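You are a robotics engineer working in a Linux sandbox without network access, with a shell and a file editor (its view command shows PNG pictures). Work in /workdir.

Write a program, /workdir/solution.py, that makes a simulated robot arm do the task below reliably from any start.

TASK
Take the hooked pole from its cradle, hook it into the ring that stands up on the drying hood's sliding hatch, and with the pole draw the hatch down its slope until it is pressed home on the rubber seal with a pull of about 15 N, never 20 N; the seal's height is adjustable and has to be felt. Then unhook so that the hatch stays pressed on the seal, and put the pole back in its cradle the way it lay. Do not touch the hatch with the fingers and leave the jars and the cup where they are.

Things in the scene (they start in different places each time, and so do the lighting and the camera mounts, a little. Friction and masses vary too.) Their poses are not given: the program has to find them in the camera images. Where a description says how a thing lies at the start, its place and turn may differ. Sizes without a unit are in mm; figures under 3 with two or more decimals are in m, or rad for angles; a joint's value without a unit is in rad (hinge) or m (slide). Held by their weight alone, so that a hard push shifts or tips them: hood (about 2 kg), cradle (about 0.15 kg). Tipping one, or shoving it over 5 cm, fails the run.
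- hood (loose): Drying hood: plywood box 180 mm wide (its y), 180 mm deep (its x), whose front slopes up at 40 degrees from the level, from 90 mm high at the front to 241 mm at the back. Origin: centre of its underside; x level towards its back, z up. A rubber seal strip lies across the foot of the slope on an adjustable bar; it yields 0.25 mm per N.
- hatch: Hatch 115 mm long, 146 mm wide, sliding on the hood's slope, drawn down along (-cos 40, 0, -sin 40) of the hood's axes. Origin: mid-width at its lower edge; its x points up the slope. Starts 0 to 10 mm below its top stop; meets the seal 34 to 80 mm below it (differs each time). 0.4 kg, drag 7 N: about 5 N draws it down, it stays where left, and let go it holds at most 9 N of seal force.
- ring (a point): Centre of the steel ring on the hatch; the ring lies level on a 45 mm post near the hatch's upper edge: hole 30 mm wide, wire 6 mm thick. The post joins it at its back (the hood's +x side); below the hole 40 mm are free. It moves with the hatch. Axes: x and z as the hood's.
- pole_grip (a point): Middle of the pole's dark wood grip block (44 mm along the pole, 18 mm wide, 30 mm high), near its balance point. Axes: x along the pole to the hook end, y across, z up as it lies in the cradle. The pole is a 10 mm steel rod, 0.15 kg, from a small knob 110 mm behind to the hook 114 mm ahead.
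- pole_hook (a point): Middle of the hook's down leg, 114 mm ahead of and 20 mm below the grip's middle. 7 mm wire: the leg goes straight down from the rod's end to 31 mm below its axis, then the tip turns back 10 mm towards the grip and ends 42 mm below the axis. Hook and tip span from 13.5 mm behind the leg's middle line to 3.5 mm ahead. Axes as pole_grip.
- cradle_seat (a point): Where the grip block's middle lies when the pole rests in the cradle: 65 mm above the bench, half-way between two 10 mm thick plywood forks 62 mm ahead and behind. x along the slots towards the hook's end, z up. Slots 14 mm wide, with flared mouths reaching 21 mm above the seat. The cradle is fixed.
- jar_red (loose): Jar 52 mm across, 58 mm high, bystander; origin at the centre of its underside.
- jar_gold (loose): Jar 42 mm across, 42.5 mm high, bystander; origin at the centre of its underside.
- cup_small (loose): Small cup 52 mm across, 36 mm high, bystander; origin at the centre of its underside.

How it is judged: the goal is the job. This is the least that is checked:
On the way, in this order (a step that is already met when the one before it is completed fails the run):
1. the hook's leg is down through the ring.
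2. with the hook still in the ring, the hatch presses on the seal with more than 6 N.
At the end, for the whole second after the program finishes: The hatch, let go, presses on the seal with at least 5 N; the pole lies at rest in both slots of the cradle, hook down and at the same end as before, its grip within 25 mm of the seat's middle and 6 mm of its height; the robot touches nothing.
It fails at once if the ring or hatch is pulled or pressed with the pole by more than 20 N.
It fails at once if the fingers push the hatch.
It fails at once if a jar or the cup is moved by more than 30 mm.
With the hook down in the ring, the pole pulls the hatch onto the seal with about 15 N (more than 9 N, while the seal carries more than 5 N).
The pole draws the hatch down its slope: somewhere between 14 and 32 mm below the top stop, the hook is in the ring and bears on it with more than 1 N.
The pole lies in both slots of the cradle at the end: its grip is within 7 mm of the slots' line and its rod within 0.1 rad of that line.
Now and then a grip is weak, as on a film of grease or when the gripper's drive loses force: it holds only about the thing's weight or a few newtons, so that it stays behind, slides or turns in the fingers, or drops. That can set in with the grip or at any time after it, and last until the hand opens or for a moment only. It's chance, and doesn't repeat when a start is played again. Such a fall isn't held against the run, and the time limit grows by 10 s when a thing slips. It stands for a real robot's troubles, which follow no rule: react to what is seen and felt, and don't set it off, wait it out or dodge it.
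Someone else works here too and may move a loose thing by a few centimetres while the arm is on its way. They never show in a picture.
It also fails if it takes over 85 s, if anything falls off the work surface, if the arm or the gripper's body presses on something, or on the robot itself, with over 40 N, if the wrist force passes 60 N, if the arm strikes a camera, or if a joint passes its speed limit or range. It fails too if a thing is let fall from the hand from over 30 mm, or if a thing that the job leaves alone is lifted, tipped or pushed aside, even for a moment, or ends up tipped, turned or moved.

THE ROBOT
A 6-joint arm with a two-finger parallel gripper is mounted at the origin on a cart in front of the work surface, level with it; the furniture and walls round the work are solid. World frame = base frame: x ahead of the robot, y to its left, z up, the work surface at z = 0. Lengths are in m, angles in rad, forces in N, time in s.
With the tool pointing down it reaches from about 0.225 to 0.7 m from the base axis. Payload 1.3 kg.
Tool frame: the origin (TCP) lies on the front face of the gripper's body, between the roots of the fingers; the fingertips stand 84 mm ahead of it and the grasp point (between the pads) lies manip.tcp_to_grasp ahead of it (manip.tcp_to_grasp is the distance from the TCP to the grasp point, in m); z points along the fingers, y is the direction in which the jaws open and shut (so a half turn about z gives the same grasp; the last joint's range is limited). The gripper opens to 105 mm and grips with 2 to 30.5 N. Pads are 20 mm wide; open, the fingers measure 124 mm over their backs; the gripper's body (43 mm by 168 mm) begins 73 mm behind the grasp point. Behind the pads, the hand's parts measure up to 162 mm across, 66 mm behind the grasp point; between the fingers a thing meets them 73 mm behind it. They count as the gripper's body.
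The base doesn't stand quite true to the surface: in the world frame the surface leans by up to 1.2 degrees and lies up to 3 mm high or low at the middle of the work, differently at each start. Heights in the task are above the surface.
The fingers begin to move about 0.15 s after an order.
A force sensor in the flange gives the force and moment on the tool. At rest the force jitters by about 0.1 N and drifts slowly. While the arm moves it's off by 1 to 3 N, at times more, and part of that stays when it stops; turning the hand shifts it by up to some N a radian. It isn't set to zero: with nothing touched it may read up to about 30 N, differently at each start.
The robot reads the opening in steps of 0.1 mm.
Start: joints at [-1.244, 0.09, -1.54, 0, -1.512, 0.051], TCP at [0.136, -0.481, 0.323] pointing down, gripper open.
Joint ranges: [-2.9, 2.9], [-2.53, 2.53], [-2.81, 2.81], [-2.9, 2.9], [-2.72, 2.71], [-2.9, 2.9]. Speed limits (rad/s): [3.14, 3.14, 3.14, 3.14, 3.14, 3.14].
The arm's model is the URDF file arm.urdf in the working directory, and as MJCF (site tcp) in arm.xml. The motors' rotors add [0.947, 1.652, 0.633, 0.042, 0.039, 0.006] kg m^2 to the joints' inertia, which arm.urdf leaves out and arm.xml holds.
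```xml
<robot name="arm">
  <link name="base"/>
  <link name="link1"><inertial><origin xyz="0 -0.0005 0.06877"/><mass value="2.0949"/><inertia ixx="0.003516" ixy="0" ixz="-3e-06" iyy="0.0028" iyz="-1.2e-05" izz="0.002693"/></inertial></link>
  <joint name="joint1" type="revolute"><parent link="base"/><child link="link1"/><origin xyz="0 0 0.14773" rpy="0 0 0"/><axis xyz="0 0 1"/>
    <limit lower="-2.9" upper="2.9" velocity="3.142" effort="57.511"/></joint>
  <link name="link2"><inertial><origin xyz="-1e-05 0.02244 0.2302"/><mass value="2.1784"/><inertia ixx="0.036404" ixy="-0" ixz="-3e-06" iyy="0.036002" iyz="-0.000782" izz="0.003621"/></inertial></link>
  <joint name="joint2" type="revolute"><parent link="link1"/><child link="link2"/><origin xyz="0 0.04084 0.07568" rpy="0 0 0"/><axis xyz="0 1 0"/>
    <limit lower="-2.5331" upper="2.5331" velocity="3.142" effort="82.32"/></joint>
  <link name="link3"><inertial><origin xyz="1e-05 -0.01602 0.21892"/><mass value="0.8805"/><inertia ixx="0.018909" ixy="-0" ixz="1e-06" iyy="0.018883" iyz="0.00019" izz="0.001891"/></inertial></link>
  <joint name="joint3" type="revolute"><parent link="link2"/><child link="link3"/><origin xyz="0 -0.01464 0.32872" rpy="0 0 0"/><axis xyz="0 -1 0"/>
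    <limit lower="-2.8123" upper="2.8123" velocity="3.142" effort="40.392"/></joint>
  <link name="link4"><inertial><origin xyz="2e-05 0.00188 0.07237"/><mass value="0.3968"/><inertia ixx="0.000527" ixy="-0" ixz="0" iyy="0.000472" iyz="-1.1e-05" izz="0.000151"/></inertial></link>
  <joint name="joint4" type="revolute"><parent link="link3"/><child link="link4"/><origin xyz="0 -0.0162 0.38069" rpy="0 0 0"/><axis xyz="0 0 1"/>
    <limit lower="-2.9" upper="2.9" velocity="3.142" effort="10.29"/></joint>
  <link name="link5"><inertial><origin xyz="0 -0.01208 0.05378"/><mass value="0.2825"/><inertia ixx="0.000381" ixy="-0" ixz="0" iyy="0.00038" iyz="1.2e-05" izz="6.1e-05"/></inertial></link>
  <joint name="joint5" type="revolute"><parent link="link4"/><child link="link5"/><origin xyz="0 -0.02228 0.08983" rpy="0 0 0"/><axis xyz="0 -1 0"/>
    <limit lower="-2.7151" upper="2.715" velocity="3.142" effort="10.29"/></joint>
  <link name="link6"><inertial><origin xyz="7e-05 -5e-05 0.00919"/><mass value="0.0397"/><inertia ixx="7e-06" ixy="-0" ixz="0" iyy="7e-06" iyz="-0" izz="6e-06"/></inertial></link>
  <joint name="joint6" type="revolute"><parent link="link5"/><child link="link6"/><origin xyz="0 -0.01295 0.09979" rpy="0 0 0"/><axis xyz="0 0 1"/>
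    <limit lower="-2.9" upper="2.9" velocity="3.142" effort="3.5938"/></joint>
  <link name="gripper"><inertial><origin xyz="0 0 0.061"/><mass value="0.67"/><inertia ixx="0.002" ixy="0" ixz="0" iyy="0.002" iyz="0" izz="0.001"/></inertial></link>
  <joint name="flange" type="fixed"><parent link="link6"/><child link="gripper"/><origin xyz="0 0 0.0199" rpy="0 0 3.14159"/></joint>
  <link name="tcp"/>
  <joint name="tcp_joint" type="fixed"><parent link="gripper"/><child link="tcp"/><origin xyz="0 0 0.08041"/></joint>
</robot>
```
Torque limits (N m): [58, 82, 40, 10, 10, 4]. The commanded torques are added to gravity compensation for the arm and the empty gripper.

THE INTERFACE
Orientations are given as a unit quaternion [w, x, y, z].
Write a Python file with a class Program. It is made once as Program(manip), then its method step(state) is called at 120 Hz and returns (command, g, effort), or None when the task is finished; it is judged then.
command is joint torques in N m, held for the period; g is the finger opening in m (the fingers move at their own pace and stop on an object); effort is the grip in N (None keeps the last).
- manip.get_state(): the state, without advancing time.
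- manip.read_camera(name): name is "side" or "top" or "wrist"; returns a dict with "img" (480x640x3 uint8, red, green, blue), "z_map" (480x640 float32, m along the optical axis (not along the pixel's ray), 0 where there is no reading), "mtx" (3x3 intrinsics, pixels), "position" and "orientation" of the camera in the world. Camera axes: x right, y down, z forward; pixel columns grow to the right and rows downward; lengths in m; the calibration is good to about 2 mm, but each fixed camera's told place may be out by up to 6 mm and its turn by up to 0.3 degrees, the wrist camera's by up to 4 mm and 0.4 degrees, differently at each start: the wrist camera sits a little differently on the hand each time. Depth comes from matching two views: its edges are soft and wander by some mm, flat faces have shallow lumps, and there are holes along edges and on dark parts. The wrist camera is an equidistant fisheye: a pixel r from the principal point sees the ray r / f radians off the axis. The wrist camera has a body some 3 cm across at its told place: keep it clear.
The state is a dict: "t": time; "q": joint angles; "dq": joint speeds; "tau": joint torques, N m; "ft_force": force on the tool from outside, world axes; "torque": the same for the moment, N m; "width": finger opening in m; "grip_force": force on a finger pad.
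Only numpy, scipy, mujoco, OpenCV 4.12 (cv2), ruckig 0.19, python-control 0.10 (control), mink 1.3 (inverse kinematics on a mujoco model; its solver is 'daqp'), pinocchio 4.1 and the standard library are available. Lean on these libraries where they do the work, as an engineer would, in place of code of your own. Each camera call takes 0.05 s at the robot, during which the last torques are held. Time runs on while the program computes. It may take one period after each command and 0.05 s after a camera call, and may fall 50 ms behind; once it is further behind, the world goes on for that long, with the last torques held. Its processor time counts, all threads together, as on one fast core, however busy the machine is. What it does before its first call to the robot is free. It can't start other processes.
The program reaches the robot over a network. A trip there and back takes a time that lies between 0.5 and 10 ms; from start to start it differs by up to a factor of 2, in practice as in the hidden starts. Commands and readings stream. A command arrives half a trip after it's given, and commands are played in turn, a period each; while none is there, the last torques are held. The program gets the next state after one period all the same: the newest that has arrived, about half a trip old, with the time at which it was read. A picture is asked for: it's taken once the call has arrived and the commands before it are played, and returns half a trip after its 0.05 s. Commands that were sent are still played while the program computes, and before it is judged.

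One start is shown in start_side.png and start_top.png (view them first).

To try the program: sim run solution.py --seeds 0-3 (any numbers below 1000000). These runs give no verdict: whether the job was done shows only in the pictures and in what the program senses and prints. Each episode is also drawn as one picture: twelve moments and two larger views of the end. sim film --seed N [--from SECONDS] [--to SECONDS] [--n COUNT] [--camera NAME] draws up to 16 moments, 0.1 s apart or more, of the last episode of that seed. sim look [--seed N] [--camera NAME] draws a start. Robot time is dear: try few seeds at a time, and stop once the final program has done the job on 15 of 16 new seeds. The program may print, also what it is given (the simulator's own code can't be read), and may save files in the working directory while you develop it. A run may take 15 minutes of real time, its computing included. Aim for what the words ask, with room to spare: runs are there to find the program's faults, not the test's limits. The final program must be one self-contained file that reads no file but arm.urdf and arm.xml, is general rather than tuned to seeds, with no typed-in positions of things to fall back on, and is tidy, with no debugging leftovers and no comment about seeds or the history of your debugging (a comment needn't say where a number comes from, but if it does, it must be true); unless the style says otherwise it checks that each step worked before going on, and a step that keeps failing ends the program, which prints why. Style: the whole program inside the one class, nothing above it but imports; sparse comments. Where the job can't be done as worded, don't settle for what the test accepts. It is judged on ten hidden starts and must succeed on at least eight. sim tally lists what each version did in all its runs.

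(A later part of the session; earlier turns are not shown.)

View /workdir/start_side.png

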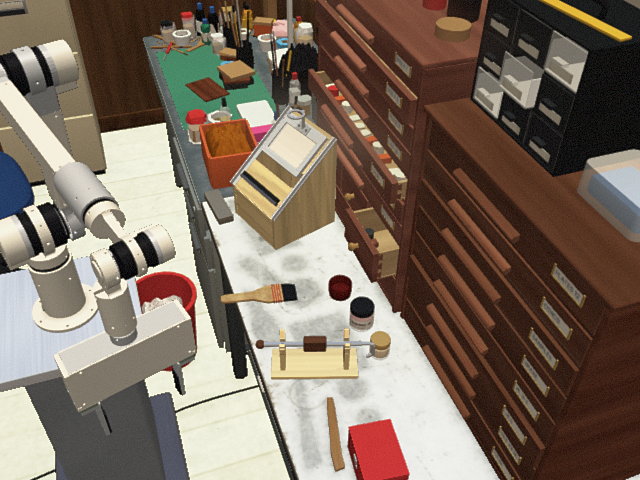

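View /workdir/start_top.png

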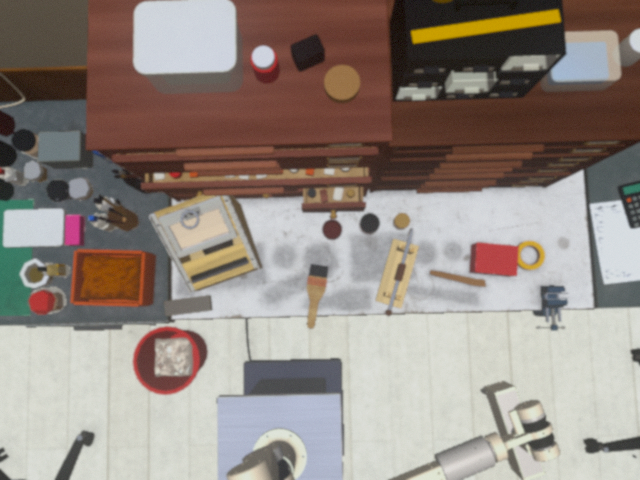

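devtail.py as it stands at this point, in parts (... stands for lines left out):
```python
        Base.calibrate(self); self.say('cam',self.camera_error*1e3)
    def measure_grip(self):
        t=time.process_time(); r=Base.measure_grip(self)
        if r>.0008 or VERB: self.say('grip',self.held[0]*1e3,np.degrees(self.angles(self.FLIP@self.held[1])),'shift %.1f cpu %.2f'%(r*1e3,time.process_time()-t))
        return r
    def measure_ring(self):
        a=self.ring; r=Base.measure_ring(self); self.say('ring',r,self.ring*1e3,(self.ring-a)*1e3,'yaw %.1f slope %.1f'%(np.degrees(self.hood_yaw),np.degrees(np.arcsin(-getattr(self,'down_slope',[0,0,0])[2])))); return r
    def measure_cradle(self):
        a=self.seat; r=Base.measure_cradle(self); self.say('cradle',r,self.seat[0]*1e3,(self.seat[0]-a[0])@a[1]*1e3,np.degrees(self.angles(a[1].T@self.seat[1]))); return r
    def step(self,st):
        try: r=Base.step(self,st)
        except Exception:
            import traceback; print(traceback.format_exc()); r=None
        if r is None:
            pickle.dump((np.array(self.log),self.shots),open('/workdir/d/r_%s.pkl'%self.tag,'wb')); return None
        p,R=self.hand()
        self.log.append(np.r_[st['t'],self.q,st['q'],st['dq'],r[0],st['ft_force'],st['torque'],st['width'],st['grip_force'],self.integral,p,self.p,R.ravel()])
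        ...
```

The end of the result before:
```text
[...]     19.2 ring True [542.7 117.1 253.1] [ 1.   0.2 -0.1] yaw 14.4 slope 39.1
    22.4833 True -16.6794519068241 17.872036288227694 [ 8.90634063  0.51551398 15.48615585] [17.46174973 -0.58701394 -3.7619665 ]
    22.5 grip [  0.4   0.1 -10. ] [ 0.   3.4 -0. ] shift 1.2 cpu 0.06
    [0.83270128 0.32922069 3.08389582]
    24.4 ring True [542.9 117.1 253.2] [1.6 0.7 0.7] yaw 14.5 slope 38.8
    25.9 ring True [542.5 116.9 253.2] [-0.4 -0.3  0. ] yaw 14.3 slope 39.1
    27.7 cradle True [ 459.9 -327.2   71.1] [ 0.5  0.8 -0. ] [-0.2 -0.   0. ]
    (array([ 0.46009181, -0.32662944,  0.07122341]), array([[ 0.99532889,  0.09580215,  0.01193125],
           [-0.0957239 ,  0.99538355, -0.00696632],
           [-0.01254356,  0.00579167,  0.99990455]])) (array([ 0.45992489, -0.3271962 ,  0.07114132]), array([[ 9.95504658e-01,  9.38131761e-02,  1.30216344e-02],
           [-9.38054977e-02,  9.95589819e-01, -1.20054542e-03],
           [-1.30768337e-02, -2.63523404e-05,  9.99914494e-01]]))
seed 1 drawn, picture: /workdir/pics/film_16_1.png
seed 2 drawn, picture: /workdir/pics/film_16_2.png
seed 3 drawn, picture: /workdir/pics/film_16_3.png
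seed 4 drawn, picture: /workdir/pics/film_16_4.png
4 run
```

```bash
cd /workdir; python3 pf.py 14719 4038 48414 121463; cp c.png b.png; python3 pl.py 4038 14 27
```

View /workdir/b.png

View /workdir/c.png

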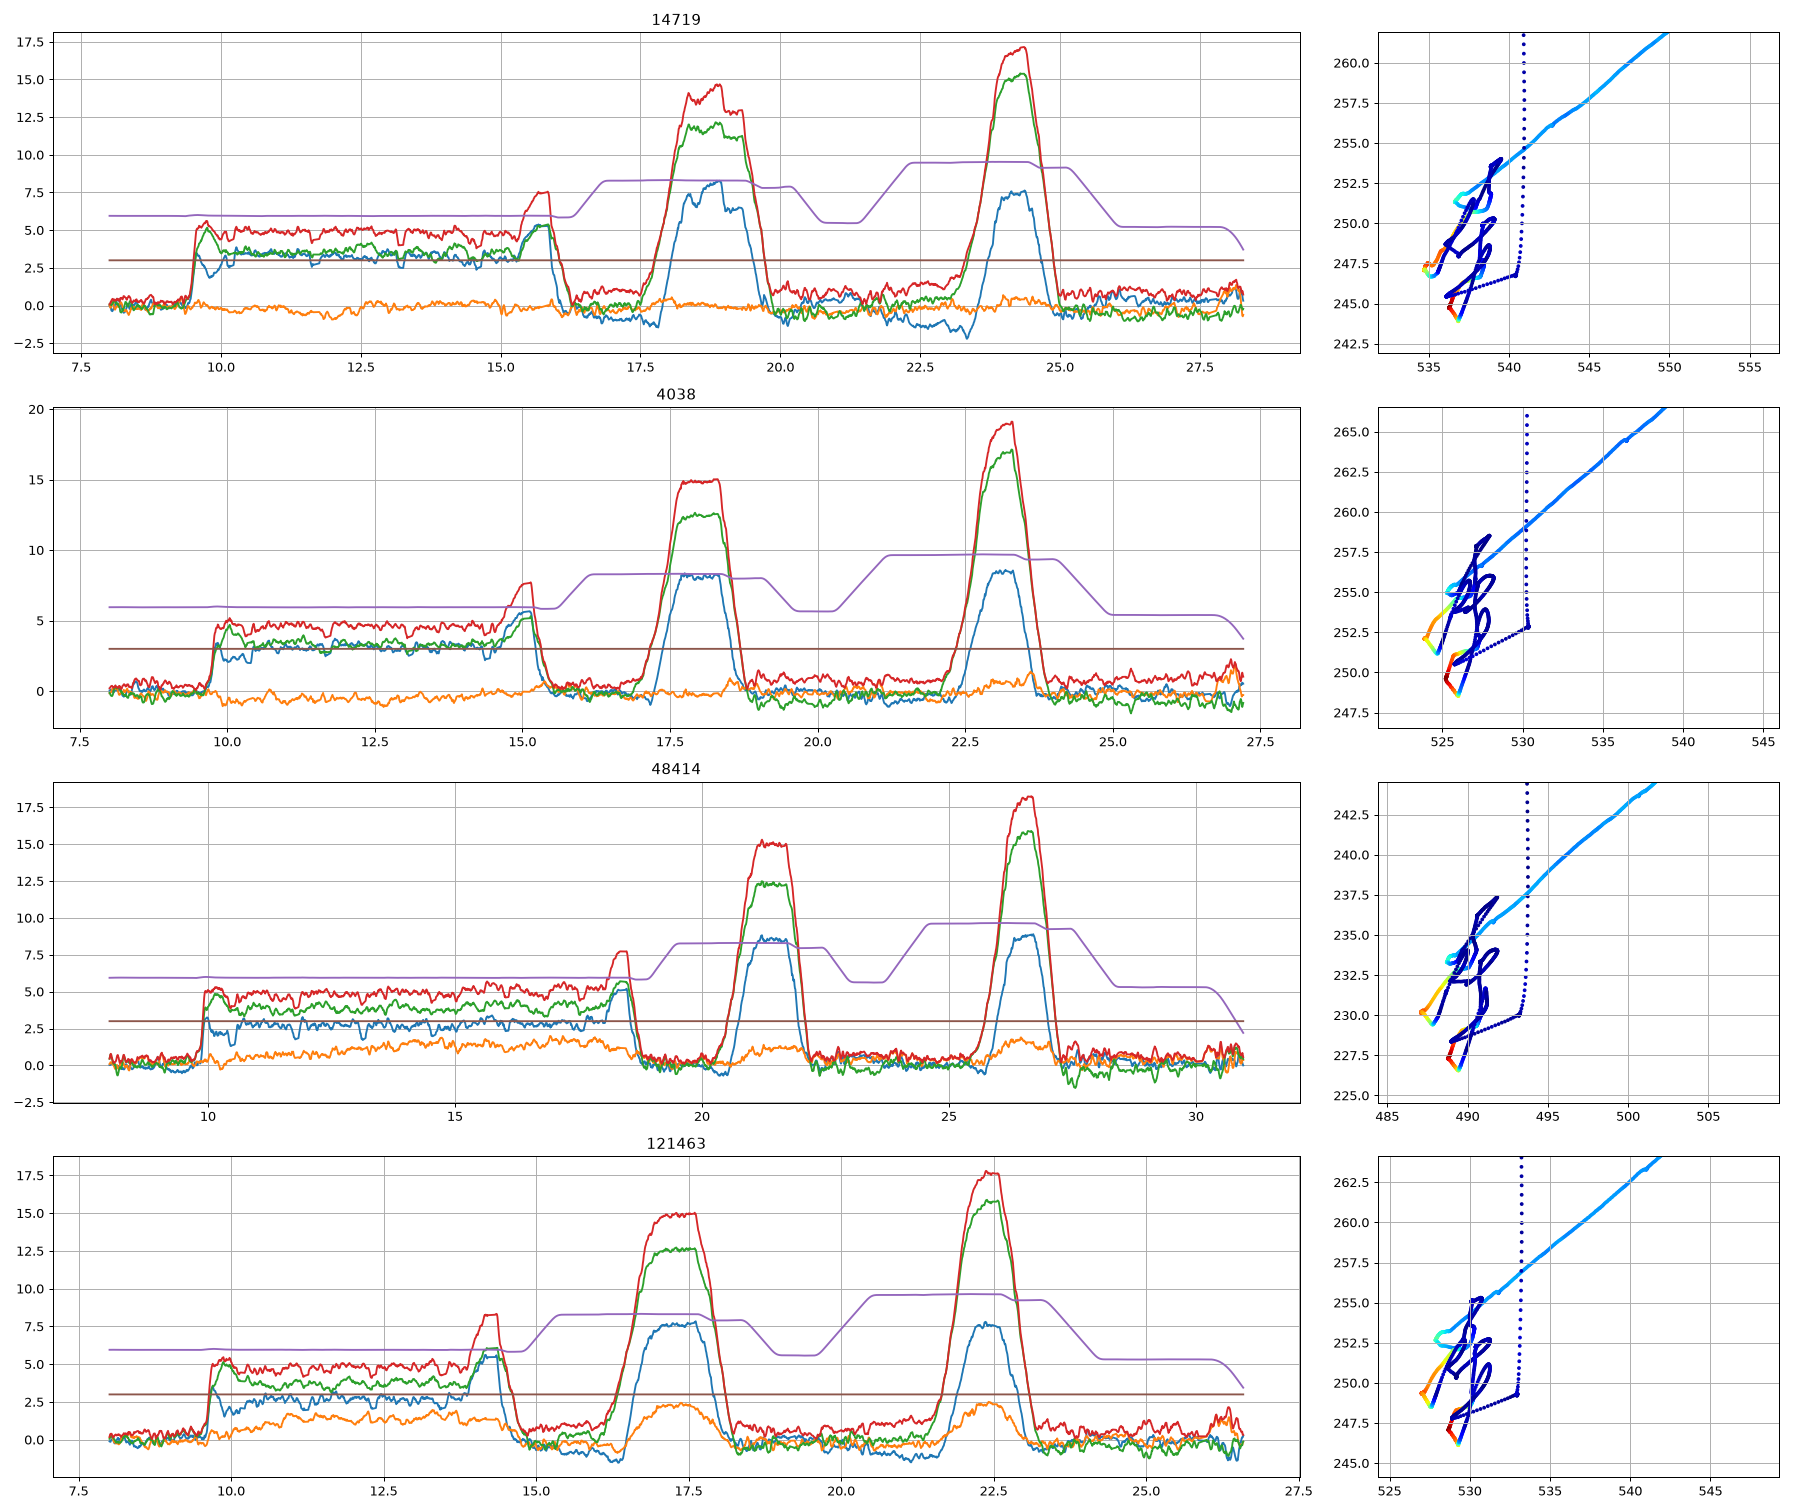

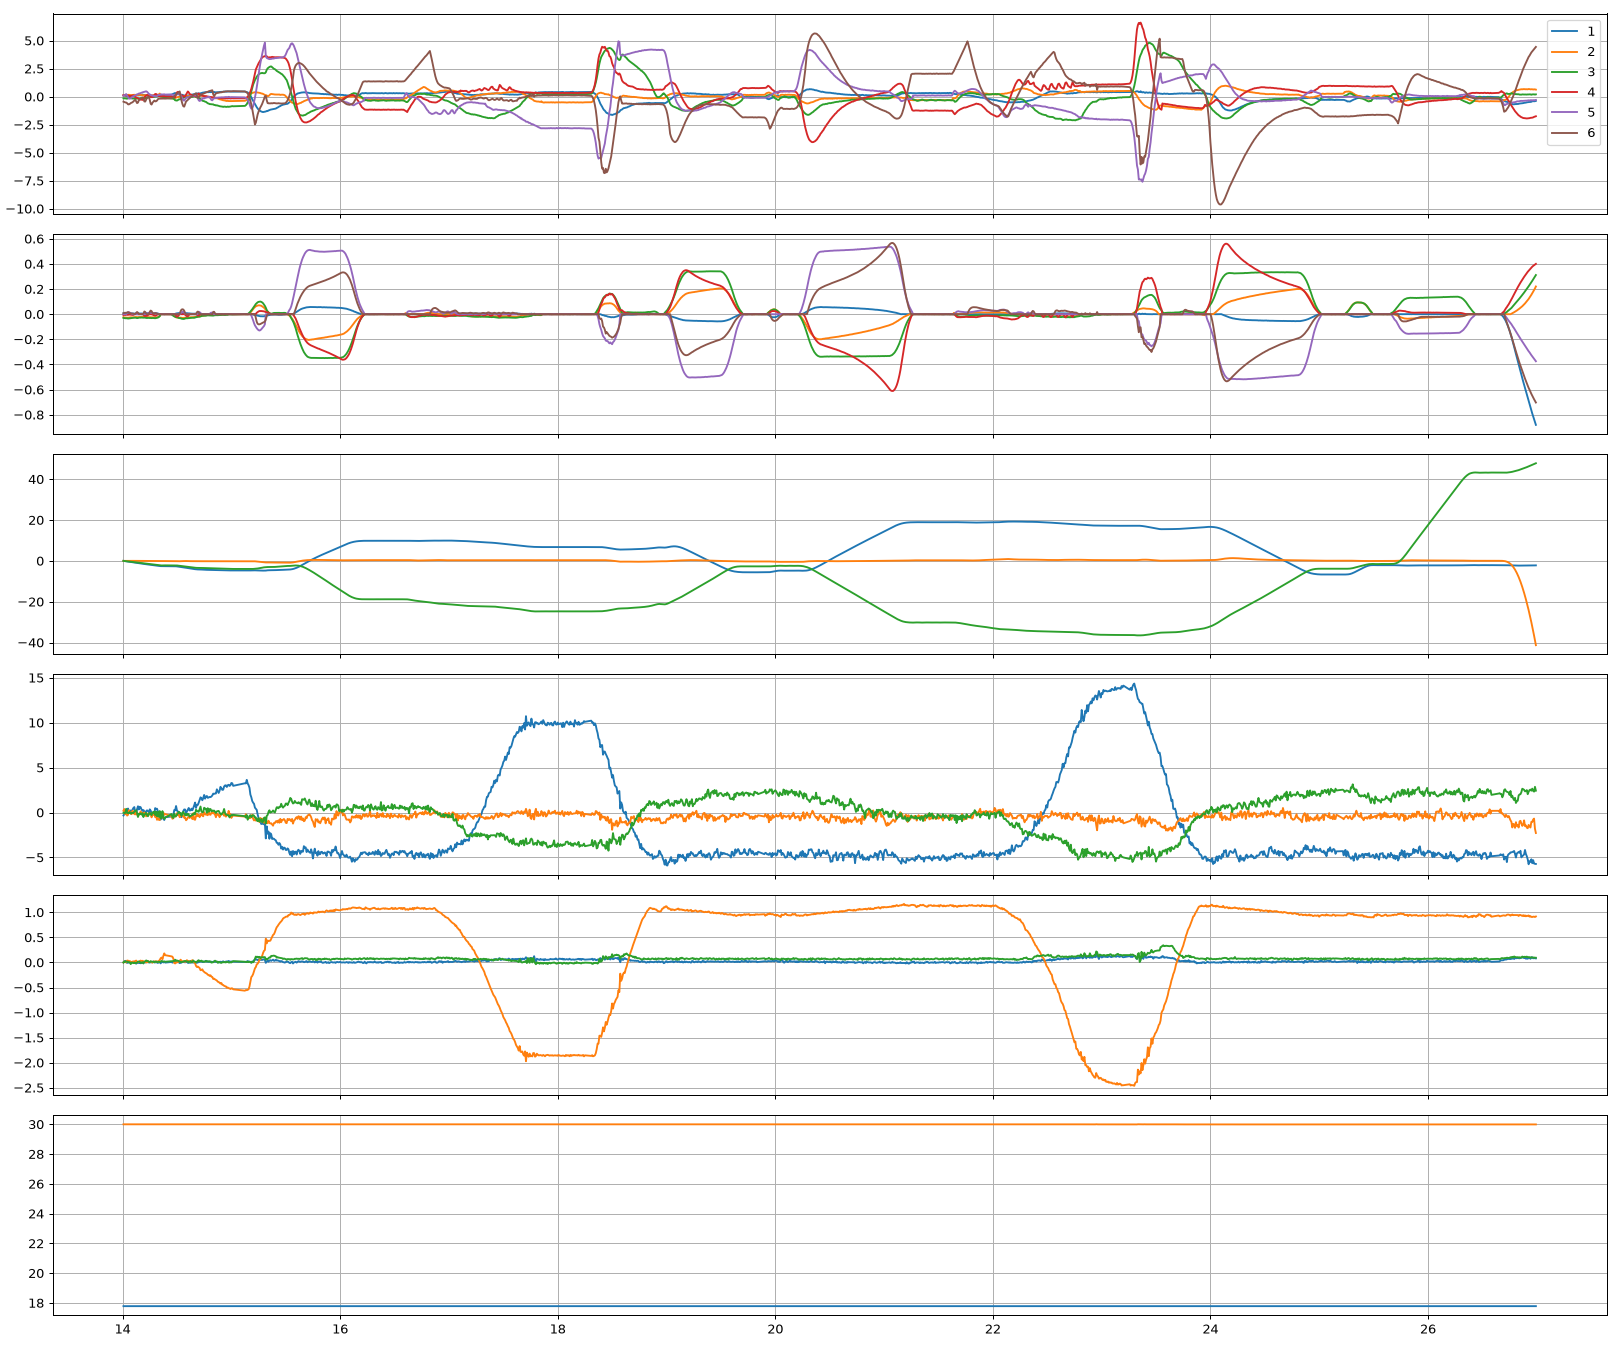

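```bash
cd /workdir; python3 - <<'E'
import pickle,glob,numpy as np
for f in glob.glob('d/r_*'):
    L,_=pickle.load(open(f,'rb'));t=L[:,0];t0=t[np.argmax(L[:,32]>20)];R=L[np.argmax(L[:,32]>20),45:54].reshape(3,3)
    a=(t>t0-.4)&(t<t0-.15);b=(t>t0+.65)&(t<t0+.9);print(f,((L[b,25:28].mean(0)-L[a,25:28].mean(0))@R).round(2),((L[b,28:31].mean(0)-L[a,28:31].mean(0))@R).round(3))
E
python3 - <<'E'
s=open('solution.py').read()
a=s.index('    # ------------------------------------------------------------------ steps')
s=s[:a]+'''    # ------------------------------------------------------------------ steps

    def job(self):
        for attempt in range(self.ATTEMPTS):
            try:
                if self.ring is None:
                    yield from self.look(0)
                    self.calibrate()
                    self.survey()
                    yield
                yield from self.work(tidy_only=attempt == self.ATTEMPTS - 1)
                if self.sealed:
                    print("Done: the hatch is on its seal and the pole is in its cradle.")
                    return
            except self.Setback as why:
                reason = why
                print(f"Setback at {self.state['t']:.1f} s: {why}.")
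                self.exert = np.zeros(3)
                yield from self.wait(0.2)
        print(f"Giving up: {reason}.")

    def work(self, tidy_only):
        """Carry on from whatever state the pole is in. A doubtful grip is renewed in the cradle."""
        if self.held:
            yield from self.review_grip()
        for _ in range(5):
            if not self.held:
                pole = yield from self.locate_pole()
                if (self.sealed or tidy_only) and self.seated(pole):
                    return
                yield from self.pick_up(pole)
            if self.hooked:
                yield from self.unhook()
            if self.firm and not (self.sealed or tidy_only):
                yield from self.hook_ring()
                yield from self.draw_hatch()
                yield from self.press_hatch()
                yield from self.unhook()
            yield from self.put_down()
        raise self.Setback("the pole does not settle in its cradle")

    def review_grip(self):
        self.grip_width = self.state["width"]
        if self.grip_width < 0.005:
            self.pole_place = self.p
            yield from self.let_go()
            return
        yield from self.look()
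        shift = self.measure_grip()
        if shift is None or shift > 0.002 or self.state["grip_force"] < self.GRIP / 2:
            self.firm = False

    def check_grip(self, tolerance=0.003, settle=0.12):
        yield from self.look(settle)
        shift = self.measure_grip()
        if shift is None:
            self.firm = False
            raise self.Setback("the pole is not seen in the hand")
        if self.firm and shift > tolerance:
            self.firm = False
            raise self.Setback("the pole moved in the fingers")

    def let_go(self):
        self.opening = self.state["width"] + 0.022
        self.held, self.hooked, self.firm = None, False, False
        yield from self.wait(0.45)
        yield from self.move(self.p - 0.05 * self.R[:, 2], speed=0.2)

    def travel(self, p, R):
        """Move to a place over the bench, rising first if the hood is in the way."""
        low, high = sorted([self.p[1], p[1]])
        top = 0.3 if low - 0.2 < self.ring[1] < high + 0.2 and high - low > 0.03 else 0.16
        if self.p[2] < top - 0.1:
            yield from self.move(np.r_[self.p[:2], top - 0.03], speed=0.25)
        via = (self.p + p) / 2
        via[0], via[2] = min(self.p[0], p[0]), max(self.p[2], p[2], top)
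        yield from self.move(p, R, via=via)

    def seated(self, pole):
        p, R = self.seat
        offset = np.abs((pole[0] - p) @ R)
        return (offset < [0.012, 0.004, 0.0035]).all() and (np.abs(self.angles(R.T @ pole[1])) < [0.05, 0.05, 0.3]).all()

    def locate_pole(self):
        if self.pole_place is None:
            p, R = self.seat
            yield from self.move(p + R @ [-0.03, 0, 0.11], R @ self.FLIP)
            yield from self.look()
            pole = self.pole_near(self.seat, any_roll=self.seat_known)
            if pole and not self.seat_known:
                self.seat, self.seat_known = (pole[0], self.frame(*self.angles(pole[1])[:2])), True
            if pole:
                self.measure_cradle()
                return pole
            self.pole_place = p
        self.opening = 0.1
        stops = np.arange(self.seat[0][1] - 0.1, self.ring[1] + 0.2, 0.12)
        for y in [self.pole_place[1]] + sorted(stops, key=lambda y: abs(y - self.pole_place[1])):
            over_hood = abs(y - self.ring[1]) < 0.12
            yield from self.travel(np.array([self.ring[0] - 0.15 if over_hood else self.seat[0][0] - 0.02, y, 0.25 if over_hood else 0.17]),
                                   self.frame(0, 0.5 if over_hood else 0.25) @ self.FLIP)
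            yield from self.look()
            heights = self.height(self.points)
            pole = self.find_pole((heights > 0.005) & (heights < 0.32) & ~self.on_hand())
            if pole:
                R = self.grasp_turn(pole[1])
                yield from self.travel(pole[0] + R @ [-0.03, 0, -0.11], R)
                yield from self.look()
                pole = self.pole_near(pole, any_roll=True) or pole
                if np.linalg.norm(pole[0] - self.seat[0]) < 0.05:
                    self.measure_cradle()
                return pole
        raise self.Setback("the pole is nowhere to be seen")

    def grasp_turn(self, pole_R):
        """The hand's orientation for taking the block by its most upward face, its top if possible."""
        yaw, pitch, roll = self.angles(pole_R)
        if abs(roll) > 1.0:
            roll -= np.round(roll / (np.pi / 2)) * np.pi / 2
        roll = 0.0 if abs(roll) < 0.25 else np.clip(roll, -self.MAX_ROLL, self.MAX_ROLL)
        return self.frame(yaw, np.clip(pitch, -0.25, 0.8), roll) @ self.FLIP

    def pick_up(self, pole):
        R = self.grasp_turn(pole[1])
        opening = np.abs(R[:, 1] @ pole[1])[1:] @ [0.018, 0.030] + 0.02
        # Reach as deep as the things under the fingertips allow.
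        x = (self.points - pole[0]) @ R
        under = (np.abs(x[:, 0]) < 0.012) & (np.abs(x[:, 1]) < opening / 2 + 0.011) & ~self.on_hand()
        under[under] = self.pole_distance((self.points[under] - pole[0]) @ pole[1]) > 0.004
        floor = np.sort(np.r_[x[under, 2], np.ones(11)])[10]
        depth = min(self.GRASP_DEPTH, floor - self.FINGERTIP - 0.002)
        if depth < -0.012:
            raise self.Setback("there is no room for the fingers round the grip block")
        self.hooked = np.linalg.norm(pole[0] + pole[1] @ [0.114, 0, -0.02] - self.ring) < 0.03
        if self.hooked:
            self.measure_ring()

        grasp = pole[0] + depth * R[:, 2]
        self.pole_place = None if np.linalg.norm(pole[0] - self.seat[0]) < 0.02 else grasp
        self.opening = opening
        yield from self.move(grasp - 0.045 * R[:, 2], R)
        if not (yield from self.move(grasp, speed=0.08, touch=4.0)):
            yield from self.move(self.p - 0.05 * R[:, 2], speed=0.1)
            raise self.Setback("the fingers met something on the way to the grip block")
        self.opening = opening - 0.016
        yield from self.wait(0.2)
        self.opening = 0.0
        yield from self.wait(0.35)
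        self.grip_width = self.state["width"]
        if self.grip_width < 0.014 or self.state["grip_force"] < self.GRIP / 2:
            yield from self.let_go()
            raise self.Setback("the fingers have no firm hold of the grip block")
        p, R = self.hand()
        self.held = (R.T @ (pole[0] - p), R.T @ pole[1])
        if self.hooked:
            return
        yield from self.move(grasp + 0.015 * self.UP, speed=0.08)
        yield from self.look(0.2)
        shift = self.measure_grip()
        if shift is None or shift > 0.006 or self.state["grip_force"] < self.GRIP / 2:
            yield from self.move(grasp, speed=0.05, touch=4.0)
            yield from self.let_go()
            raise self.Setback("the pole did not come up with the hand")
        self.firm = depth > 0.005 and (np.abs(self.angles(self.FLIP @ self.held[1])) < 0.12).all()
        yield from self.move(grasp + 0.06 * self.UP, speed=0.2)

    def hook_pose(self, ahead=0.0, above=0.0, pitch=HOOK_PITCH):
        """The hand pose that puts the crook on the ring's near side, or ahead of and above it."""
        pole_R = self.frame(self.hood_yaw, pitch)
        wire = self.ring - self.RING_RADIUS * self.frame(self.hood_yaw)[:, 0]
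        return self.hand_for(self.CROOK, wire + ahead * pole_R[:, 0] + above * self.UP, pole_R)

    def ring_at_crook(self):
        p, R = self.held_in_world()
        return p + R @ self.CROOK + self.RING_RADIUS * self.frame(self.hood_yaw)[:, 0]

    def hook_ring(self):
        p, R = self.hook_pose(-0.01, 0.07)
        yield from self.move(p, R, via=np.array([min(p[0], self.p[0]) - 0.02, self.p[1], p[2] - 0.02]))
        yield from self.check_grip(0.005)
        if not self.measure_ring():
            yield from self.move(*self.hook_pose(-0.01, 0.11))
            yield from self.look()
            if not self.measure_ring():
                raise self.Setback("the ring is not seen")
        for _ in range(3):
            before = self.ring
            yield from self.move(*self.hook_pose(0.006, 0.038), speed=0.15)
            yield from self.check_grip()
            if self.measure_ring() and np.linalg.norm(self.ring - before) < 0.0015:
                break
        else:
            raise self.Setback("the ring's place is not certain")
        self.hooked = True
        if not (yield from self.move(*self.hook_pose(0.006, 0.001), speed=0.045, touch=2.5)):
            yield from self.move(self.p + 0.004 * self.UP, speed=0.05)
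            raise self.Setback("the hook met the ring's wire")

    def pull(self, tare, goal, distance, speed):
        """Draw down the slope, leaning lightly on the ring. True if the force reaches goal."""
        pole_up = (self.R @ self.held[1])[:, 2]
        start, covered, sink, v = self.p, 0.0, 0.0, 0.0
        while covered < distance and sink < 0.004:
            self.watch_grip()
            force = self.force - tare
            gap = goal - np.linalg.norm(force)
            if gap < 0:
                return True
            v = min(v + 0.2 * self.DT, speed, 0.003 + 0.002 * gap**2, 0.003 + np.sqrt(0.3 * (distance - covered)))
            covered += v * self.DT
            sink = max(sink + 0.002 * (self.LEAN / 2 - force @ pole_up) * self.DT, -0.003)
            self.exert = -0.7 * force
            self.aim(start + covered * self.down_slope - sink * pole_up, self.R)
            yield
        return False

    def draw_hatch(self):
        """Draw in short stages, looking after each, until the seal is felt."""
        tare = yield from self.rest_force()
        for _ in range(13):
            felt = yield from self.pull(tare, 7.5, 0.011, 0.025)
            yield from self.check_grip(0.0025, settle=0.04)
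            expected = self.ring = self.ring_at_crook()
            if not self.measure_ring() or np.linalg.norm(self.ring - expected) > 0.006:
                raise self.Setback("the ring does not follow the hook")
            if felt and self.height(self.ring) > self.RING_TOP - 0.012:
                raise self.Setback("the hatch stops short of where the seal can be")
            if felt:
                return
        raise self.Setback("the seal was not felt")

    def slacken(self, pitch):
        """Ease the hook off the ring's wire, then swing the pole about it to the given pitch."""
        now = self.angles(self.R @ self.held[1])[1]
        self.exert = np.zeros(3)
        yield from self.move(*self.hook_pose(0.003, 0.001, now), speed=0.04, touch=12.0)
        if abs(pitch - now) > 0.01:
            p, R = self.hook_pose(0.003, 0.001, pitch)
            via = 2 * self.hook_pose(0.003, 0.001, (now + pitch) / 2)[0] - (self.p + p) / 2
            if not (yield from self.move(p, R, speed=0.12, via=via, touch=8.0)):
                raise self.Setback("the hook binds in the ring")

    def bear(self, tare, wanted):
        """One period of force control: the ring is to act on the pole with the wanted force."""
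        self.watch_grip()
        self.exert = -wanted
        velocity = np.clip(0.0018 * (self.force - tare - wanted), -0.008, 0.008)
        self.aim(self.p + velocity * self.DT, self.R)

    def press_hatch(self):
        """Press home. A shallow pull drags the hood over the bench; a steep one holds it down."""
        for pitch in self.PRESS_PITCHES:
            yield from self.slacken(pitch)
            tare = yield from self.rest_force()
            yield from self.pull(tare, 4.0, 0.008, 0.007)
            first, start = self.force - tare, self.hand()[0]
            full = self.frame(self.hood_yaw, pitch) @ [np.sqrt(self.PULL**2 - self.LEAN**2), 0, self.LEAN]
            pulls = []
            for t in np.arange(0, 1.9, self.DT):
                wanted = first + (full - first) * np.sin(min(t / 1.3, 1) * np.pi / 2)
                self.bear(tare, wanted)
                yield
                pulls.append((tare - self.force) @ self.down_slope)
                giving = (self.hand()[0] - start) @ self.down_slope > 0.0065
                if giving or np.linalg.norm(self.force - tare) > self.PULL + 2:
                    break
            pull = np.convolve(pulls, np.ones(24) / 24).max()
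            for share in np.linspace(1, 0.2, 60):
                self.bear(tare, share * wanted)
                yield
            yield from self.check_grip(0.008, settle=0)
            self.ring = self.ring_at_crook()
            yield from self.slacken(self.HOOK_PITCH)
            yield from self.check_grip()
            if not self.measure_ring():
                raise self.Setback("the ring is not seen")
            print(f"Pressed with {pull:.1f} N along the slope.")
            if pull > self.PULL - 2:
                self.sealed, self.sealed_height = True, self.ring[2]
                return
        raise self.Setback("the hood gives way before the pull is reached")

    def unhook(self):
        for _ in range(3):
            yield from self.check_grip(settle=0.05)
            self.measure_ring()
            above = (self.ring_at_crook() - self.ring)[2]
            if above > 0.036:
                break
            if above < 0.008:
                if abs(self.angles(self.R @ self.held[1])[1] - self.HOOK_PITCH) > 0.05 or self.exert.any() or not self.firm:
                    yield from self.slacken(self.HOOK_PITCH)
                yield from self.move(*self.hook_pose(0.006, 0.001), speed=0.04, touch=6.0)
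                yield from self.move(*self.hook_pose(0.006, 0.05), speed=0.08, touch=3.0)
            else:
                yield from self.move(self.p + (0.05 - above) * self.UP, speed=0.08, touch=3.0)
        else:
            raise self.Setback("the hook does not come out of the ring")
        self.hooked = False
        if self.sealed and self.ring[2] > self.sealed_height + 0.0008:
            self.sealed = False
            raise self.Setback("the hatch has come off the seal")

    def seat_pose(self):
        """The hand pose that lays the pole in the slots, as nearly as the hand may lean, and the pitch left over."""
        seat, seat_R = self.seat
        yaw, pitch, roll = self.angles(seat_R @ self.held[1].T @ self.FLIP)
        lean = np.clip(pitch, -0.17, 0.7)
        R = self.frame(yaw, lean, np.clip(roll, -self.MAX_ROLL, self.MAX_ROLL)) @ self.FLIP
        if abs(roll) > 1.0:
            R = seat_R @ self.frame(0, 0, np.sign(roll) * self.MAX_ROLL) @ self.FLIP
            R = Rotation.from_rotvec(np.cross(R @ self.held[1][:, 0], seat_R[:, 0])).as_matrix() @ R
        return seat - R @ self.held[0], R, abs(pitch - lean)

    def put_down(self):
        self.firm = False
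        p, R, askew = self.seat_pose()
        seat_R = self.seat[1]
        offset = (self.p - p) @ seat_R
        if np.linalg.norm(offset[:2]) > 0.02:
            yield from self.travel(p + seat_R @ [-0.04, 0.06 * np.sign(offset[1]), 0.12 + 0.11 * askew], R)
            yield from self.look()
            self.measure_grip()
            self.measure_cradle()
            p, R, askew = self.seat_pose()
            yield from self.move(p + (0.035 + 0.11 * askew) * self.UP, R, via=p + (0.1 + 0.11 * askew) * self.UP)
        yield from self.look()
        self.measure_grip()
        p, R, askew = self.seat_pose()
        yield from self.move(np.r_[p[:2], self.p[2]], R, speed=0.1, touch=4.0)
        # A pole that hangs askew is levelled by the forks.
        touch = 2.0 if askew < 0.03 else 10.0
        if (yield from self.move(p + 0.006 * self.UP, speed=0.06, touch=touch + 1)):
            yield from self.move(p - 0.002 * self.UP, speed=0.015, touch=touch)
        elif self.p[2] > p[2] + 0.022:
            yield from self.move(p + seat_R @ [0, 0, 0.1], speed=0.1)
            yield from self.move(self.p + 0.04 * seat_R[:, 1])
            raise self.Setback("the pole met something above the slots")
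        self.pole_place = None
        yield from self.let_go()
'''
s=s.replace('''        load = self.UP * (self.POLE_WEIGHT if self.grip_width else 0.0)
        if self.tare is not None:
            load = load - 0.9 * (self.force - self.tare)
        self.load = self.load + 0.12 * (load - self.load)
''','''        load = self.exert + self.UP * (self.POLE_WEIGHT if self.held else 0.0)
        self.load = self.load + 0.12 * (load - self.load)
''')
s=s.replace('''        self.load = np.zeros(3)
        self.tare = None
''','''        self.exert, self.load = np.zeros((2, 3))
        self.limp = 0
''')
s=s.replace('''        self.grip_width = None
        self.held = None  # the pole's pose in the hand's frame
        self.hooked = False
        self.sealed = False
''','''        self.ring = None
        self.seat_known = False
        self.pole_place = None  # where the pole was last had, if not in the cradle
        self.held = None  # the pole's pose in the hand's frame
        self.firm = False  # the grip is square and has not slipped
        self.hooked = False
        self.sealed = False
''')
s=s.replace('''        try:
            next(self.plan)''','''        self.limp = self.limp + 1 if state["grip_force"] < self.GRIP / 2 else 0
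        try:
            next(self.plan)''')
s=s.replace('''        if self.grip_changed():
            raise self.Setback("the pole slipped from the fingers")
        if stopped and''','''        self.watch_grip()
        if stopped and''').replace("(felt or self.grip_changed())","(felt or self.grip_failing())")
a=s.index('    def grip_changed('); b=s.index('    # --------------------------------------------------------------- geometry')
s=s[:a]+'''    def grip_failing(self):
        return bool(self.held) and (abs(self.state["width"] - self.grip_width) > 0.004 or (self.firm and self.limp > 20))

    def watch_grip(self):
        if self.grip_failing():
            self.firm = False
            raise self.Setback("the grip gave way")

'''+s[b:]
s=s.replace('''    PULL = 15.0
''','''    PRESS_PITCHES = np.radians([42, 48, 54])
    PULL = 15.3
    LEAN = 3.2  # force across the pole at the hook, about as much as the pads' friction holds
''').replace('''    GRIP = 30.0
''','''    ATTEMPTS = 7
    GRIP = 30.0
    FINGERTIP = 0.0112
    MAX_ROLL = np.radians(45)
''').replace('''    RING_RADIUS = 0.018
''','''    RING_RADIUS = 0.018
    RING_TOP = 0.286
''')
s=s.replace("def find_pole(self, region, guess=None):","def find_pole(self, region, guess=None, any_roll=False):").replace("self.fit_pole(points, centre, axis, guess)","self.fit_pole(points, centre, axis, guess, any_roll)").replace("def fit_pole(self, points, centre, axis, guess):","def fit_pole(self, points, centre, axis, guess, any_roll):")
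s=s.replace('''        if guess:
            turns = [self.frame(0, 0, self.angles(R.T @ guess[1])[2] + roll) for roll in np.radians(np.arange(-15, 16, 15))]
        else:
            turns = [self.frame(yaw, 0, roll) for yaw in (0, np.pi) for roll in np.radians(np.arange(0, 360, 12))]
''','''        if guess and not any_roll:
            turns = [self.frame(0, 0, self.angles(R.T @ guess[1])[2])]
        else:
            turns = [self.frame(yaw, 0, roll) for yaw in ((0,) if guess else (0, np.pi))
                     for roll in np.radians(np.arange(0, 360, 12))]
''')
s=s.replace('''    def pole_near(self, guess):
        x = (self.points - guess[0]) @ guess[1]
        return self.find_pole((np.abs(x) < [0.15, 0.03, 0.03]).all(1) & ~self.on_hand(), guess)
''','''    def pole_near(self, guess, any_roll):
        x = (self.points - guess[0]) @ guess[1]
        region = (np.abs(x) < [0.16, 0.045, 0.045]).all(1) & (self.height(self.points) > 0.005)
        return self.find_pole(region & ~self.on_hand(), guess, any_roll)
''')
s=s.replace('''        if pole is None or np.linalg.norm(pole[0] - p) > 0.04:
            raise self.Setback("the pole is not seen in the hand")
''','''        if pole is None or np.linalg.norm(np.cross(pole[0] - p, pole[1][:, 0])) > 0.04:
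            return None
''').replace("returns how far it has shifted.","how far it has shifted, or None.").replace("0.05 * np.linalg.norm(turned[:, 0]","0.08 * np.linalg.norm(turned[:, 0]").replace("region = (np.abs(x[:, 1]) < 0.017) &","region = (np.abs(x[:, 1]) < 0.02) &")
s=s.replace("        self.ring = np.r_[np.median(ring","        self.ring = np.r_[np.median(ring").replace('''        x = (self.points - p) @ R
        free = ~self.on_hand()
        if self.held is not None:
            x = (x - self.held[0]) @ self.held[1]''','''        free = ~self.on_hand()
        if self.held:
            x = ((self.points - p) @ R - self.held[0]) @ self.held[1]''')
open('solution.py','w').write(s)
t=open('devtail.py').read()
t=t.replace("        if r>.0008 or VERB","        if r is None: self.say('grip None'); return r\n        if r>.001 or VERB")
t=t.replace("r=Base.measure_ring(self); self.say(","r=Base.measure_ring(self)\n        if VERB or not r or not self.hooked or np.linalg.norm(self.ring-a)>.002: self.say(").replace("[0,0,0])[2])))); return r","[0,0,0])[2]))))\n        return r")
t=t.replace("    def step(self,st):","""    def find_pole(self,region,guess=None,any_roll=False):
        r=Base.find_pole(self,region,guess,any_roll)
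        if not self.held: self.say('pole',None if r is None else (r[0]*1e3,np.degrees(self.angles(r[1]))))
        return r
    def step(self,st):""")
t=t.replace("            pickle.dump(","            L=np.array(self.log); w=L[(L[:,32]<25)&(L[:,32]>.5)&(L[:,31]<.0185),0]; self.say('low grip at',np.unique(w.round(1)))\n            pickle.dump(")
open('devtail.py','w').write(t)
E
sh mk.sh; sim run dev.py --seeds 4-7
```

```text
d/r_53820.pkl [ 0.02 -0.18  2.35] [ 0.003 -0.001 -0.002]
d/r_48414.pkl [-0.   -0.31  1.93] [ 0.006 -0.004 -0.004]
d/r_121463.pkl [-0.2   0.38  2.08] [-0.006 -0.003 -0.003]
d/r_4038.pkl [-0.1  -0.39  1.9 ] [ 0.003 -0.     0.   ]
d/r_14719.pkl [-0.11  0.08  2.22] [ 0.003 -0.018  0.001]
seed 4: ran (28.22 s, 0.64 s of it while the program computed)
  peaks (forces smoothed over 0.04 s; joint_speed as a share of its limit): {'wrist_N': 14.19, 'joint_speed': 0.38}
  printed:
    tag 121463
    0.0 cam [ 1.2 -0.8  3.4]
    1.7 pole (array([ 458.4, -328. ,   71.2]), array([-5.3, -0.7, -0. ]))
    1.7 cradle True [ 459.4 -327.9   71.1] [ 0.9  0.2 -0. ] [ 0. -0. -0.]
    7.4 ring True [579.7 126.5 284.6] [ -7.9 -11.2   7.7] yaw 14.4 slope 39.2
    8.1 ring True [579.7 126.3 284.6] [ 0.1 -0.2 -0. ] yaw 14.4 slope 39.1
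    Pressed with 14.7 N along the slope.
    22.4 cradle True [ 459.6 -327.    71.1] [ 0.2  0.9 -0. ] [ 0. -0.  0.]
    26.8 pole (array([ 459.7, -326.7,   71.2]), array([-5.4, -0.8,  3.3]))
    26.8 cradle True [ 459.7 -328.1   71.1] [ 0.1 -1.  -0. ] [-0.1 -0.   0. ]
    Done: the hatch is on its seal and the pole is in its cradle.
    26.8 low grip at [ 3.7 25. ]
seed 5: ran (27.77 s, 0.61 s of it while the program computed)
  peaks (forces smoothed over 0.04 s; joint_speed as a share of its limit): {'wrist_N': 14.04, 'joint_speed': 0.4}
  printed:
    tag 22632
    0.0 cam [3.  0.2 2.6]
    1.8 pole (array([ 492.6, -356.2,   61.6]), array([-21. ,  -0.3,   3.6]))
    1.8 cradle True [ 500.2 -359.1   61.6] [8.1 0.  0. ] [ 0.4 -0.   0. ]
    7.8 ring True [585.3 135.9 287.4] [-6.6 -3.8  4.5] yaw 6.3 slope 39.9
    8.4 ring True [585.3 135.7 287.5] [ 0.  -0.2  0.1] yaw 6.4 slope 40.0
    Pressed with 14.7 N along the slope.
    22.0 cradle True [ 499.8 -358.8   61.6] [-0.5  0.1  0. ] [-0.5 -0.   0. ]
    26.4 pole (array([ 500.1, -358.5,   61.6]), array([-21. ,  -0.3,  -3.4]))
    26.4 cradle True [ 500.1 -359.2   61.6] [ 0.4 -0.3 -0. ] [ 0.1 -0.   0. ]
    Done: the hatch is on its seal and the pole is in its cradle.
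    26.4 low grip at [3.8]
seed 6: ran (29.15 s, 0.58 s of it while the program computed)
  peaks (forces smoothed over 0.04 s; joint_speed as a share of its limit): {'wrist_N': 13.91, 'joint_speed': 0.42}
  printed:
    tag 52491
    0.0 cam [ 0.2  0.5 -2.3]
    1.8 pole (array([ 462.7, -304.6,   69.1]), array([13.1, -0.9, -1.1]))
    1.8 cradle True [ 458.8 -305.5   69.2] [-4. -0.  0.] [ 0.1 -0.   0. ]
    7.6 ring True [587.6 150.8 288.2] [-6.2 -1.   2.8] yaw 11.1 slope 39.0
    8.2 ring True [587.7 150.9 288.3] [0.1 0.1 0.1] yaw 11.2 slope 39.1
    Pressed with 14.5 N along the slope.
    23.3 cradle True [ 458.8 -305.1   69.2] [ 0.   0.4 -0. ] [ 0.1 -0.   0. ]
    27.7 pole (array([ 458.6, -304.4,   69.2]), array([13.3, -0.9,  0.3]))
    27.7 cradle True [ 458.9 -305.6   69.2] [ 0.  -0.5 -0. ] [-0.5 -0.   0. ]
    Done: the hatch is on its seal and the pole is in its cradle.
    27.7 low grip at [ 3.8 26. ]
seed 7: ran (28.34 s, 0.68 s of it while the program computed)
  peaks (forces smoothed over 0.04 s; joint_speed as a share of its limit): {'wrist_N': 13.68, 'joint_speed': 0.4}
  printed:
    tag 28688
    0.0 cam [ 0.1 -1.9 -0.2]
    1.7 pole (array([ 446.4, -363.1,   63.1]), array([-13.5,   0. ,   0.8]))
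    1.7 cradle True [ 449.2 -364.1   63.1] [ 3.  -0.4  0. ] [-0. -0.  0.]
    7.5 ring True [581.4 101.1 289.8] [-3.3 -4.4  7.8] yaw 5.4 slope 40.2
    8.1 ring True [581.2 101.1 289.8] [-0.2 -0.1 -0. ] yaw 5.6 slope 40.4
    Pressed with 14.8 N along the slope.
    22.6 cradle True [ 449.7 -363.4   63.1] [0.4 0.8 0. ] [-0.2 -0.   0. ]
    26.9 pole (array([ 449.7, -363.2,   63.1]), array([-13.8,   0. ,   0.6]))
    26.9 cradle True [ 449.3 -363.7   63.1] [-0.3 -0.4  0. ] [-0.2 -0.   0. ]
    Done: the hatch is on its seal and the pole is in its cradle.
    26.9 low grip at [3.7]
seed 4 drawn, picture: /workdir/pics/film_20_4.png
seed 5 drawn, picture: /workdir/pics/film_20_5.png
seed 6 drawn, picture: /workdir/pics/film_20_6.png
seed 7 drawn, picture: /workdir/pics/film_20_7.png
4 run
```

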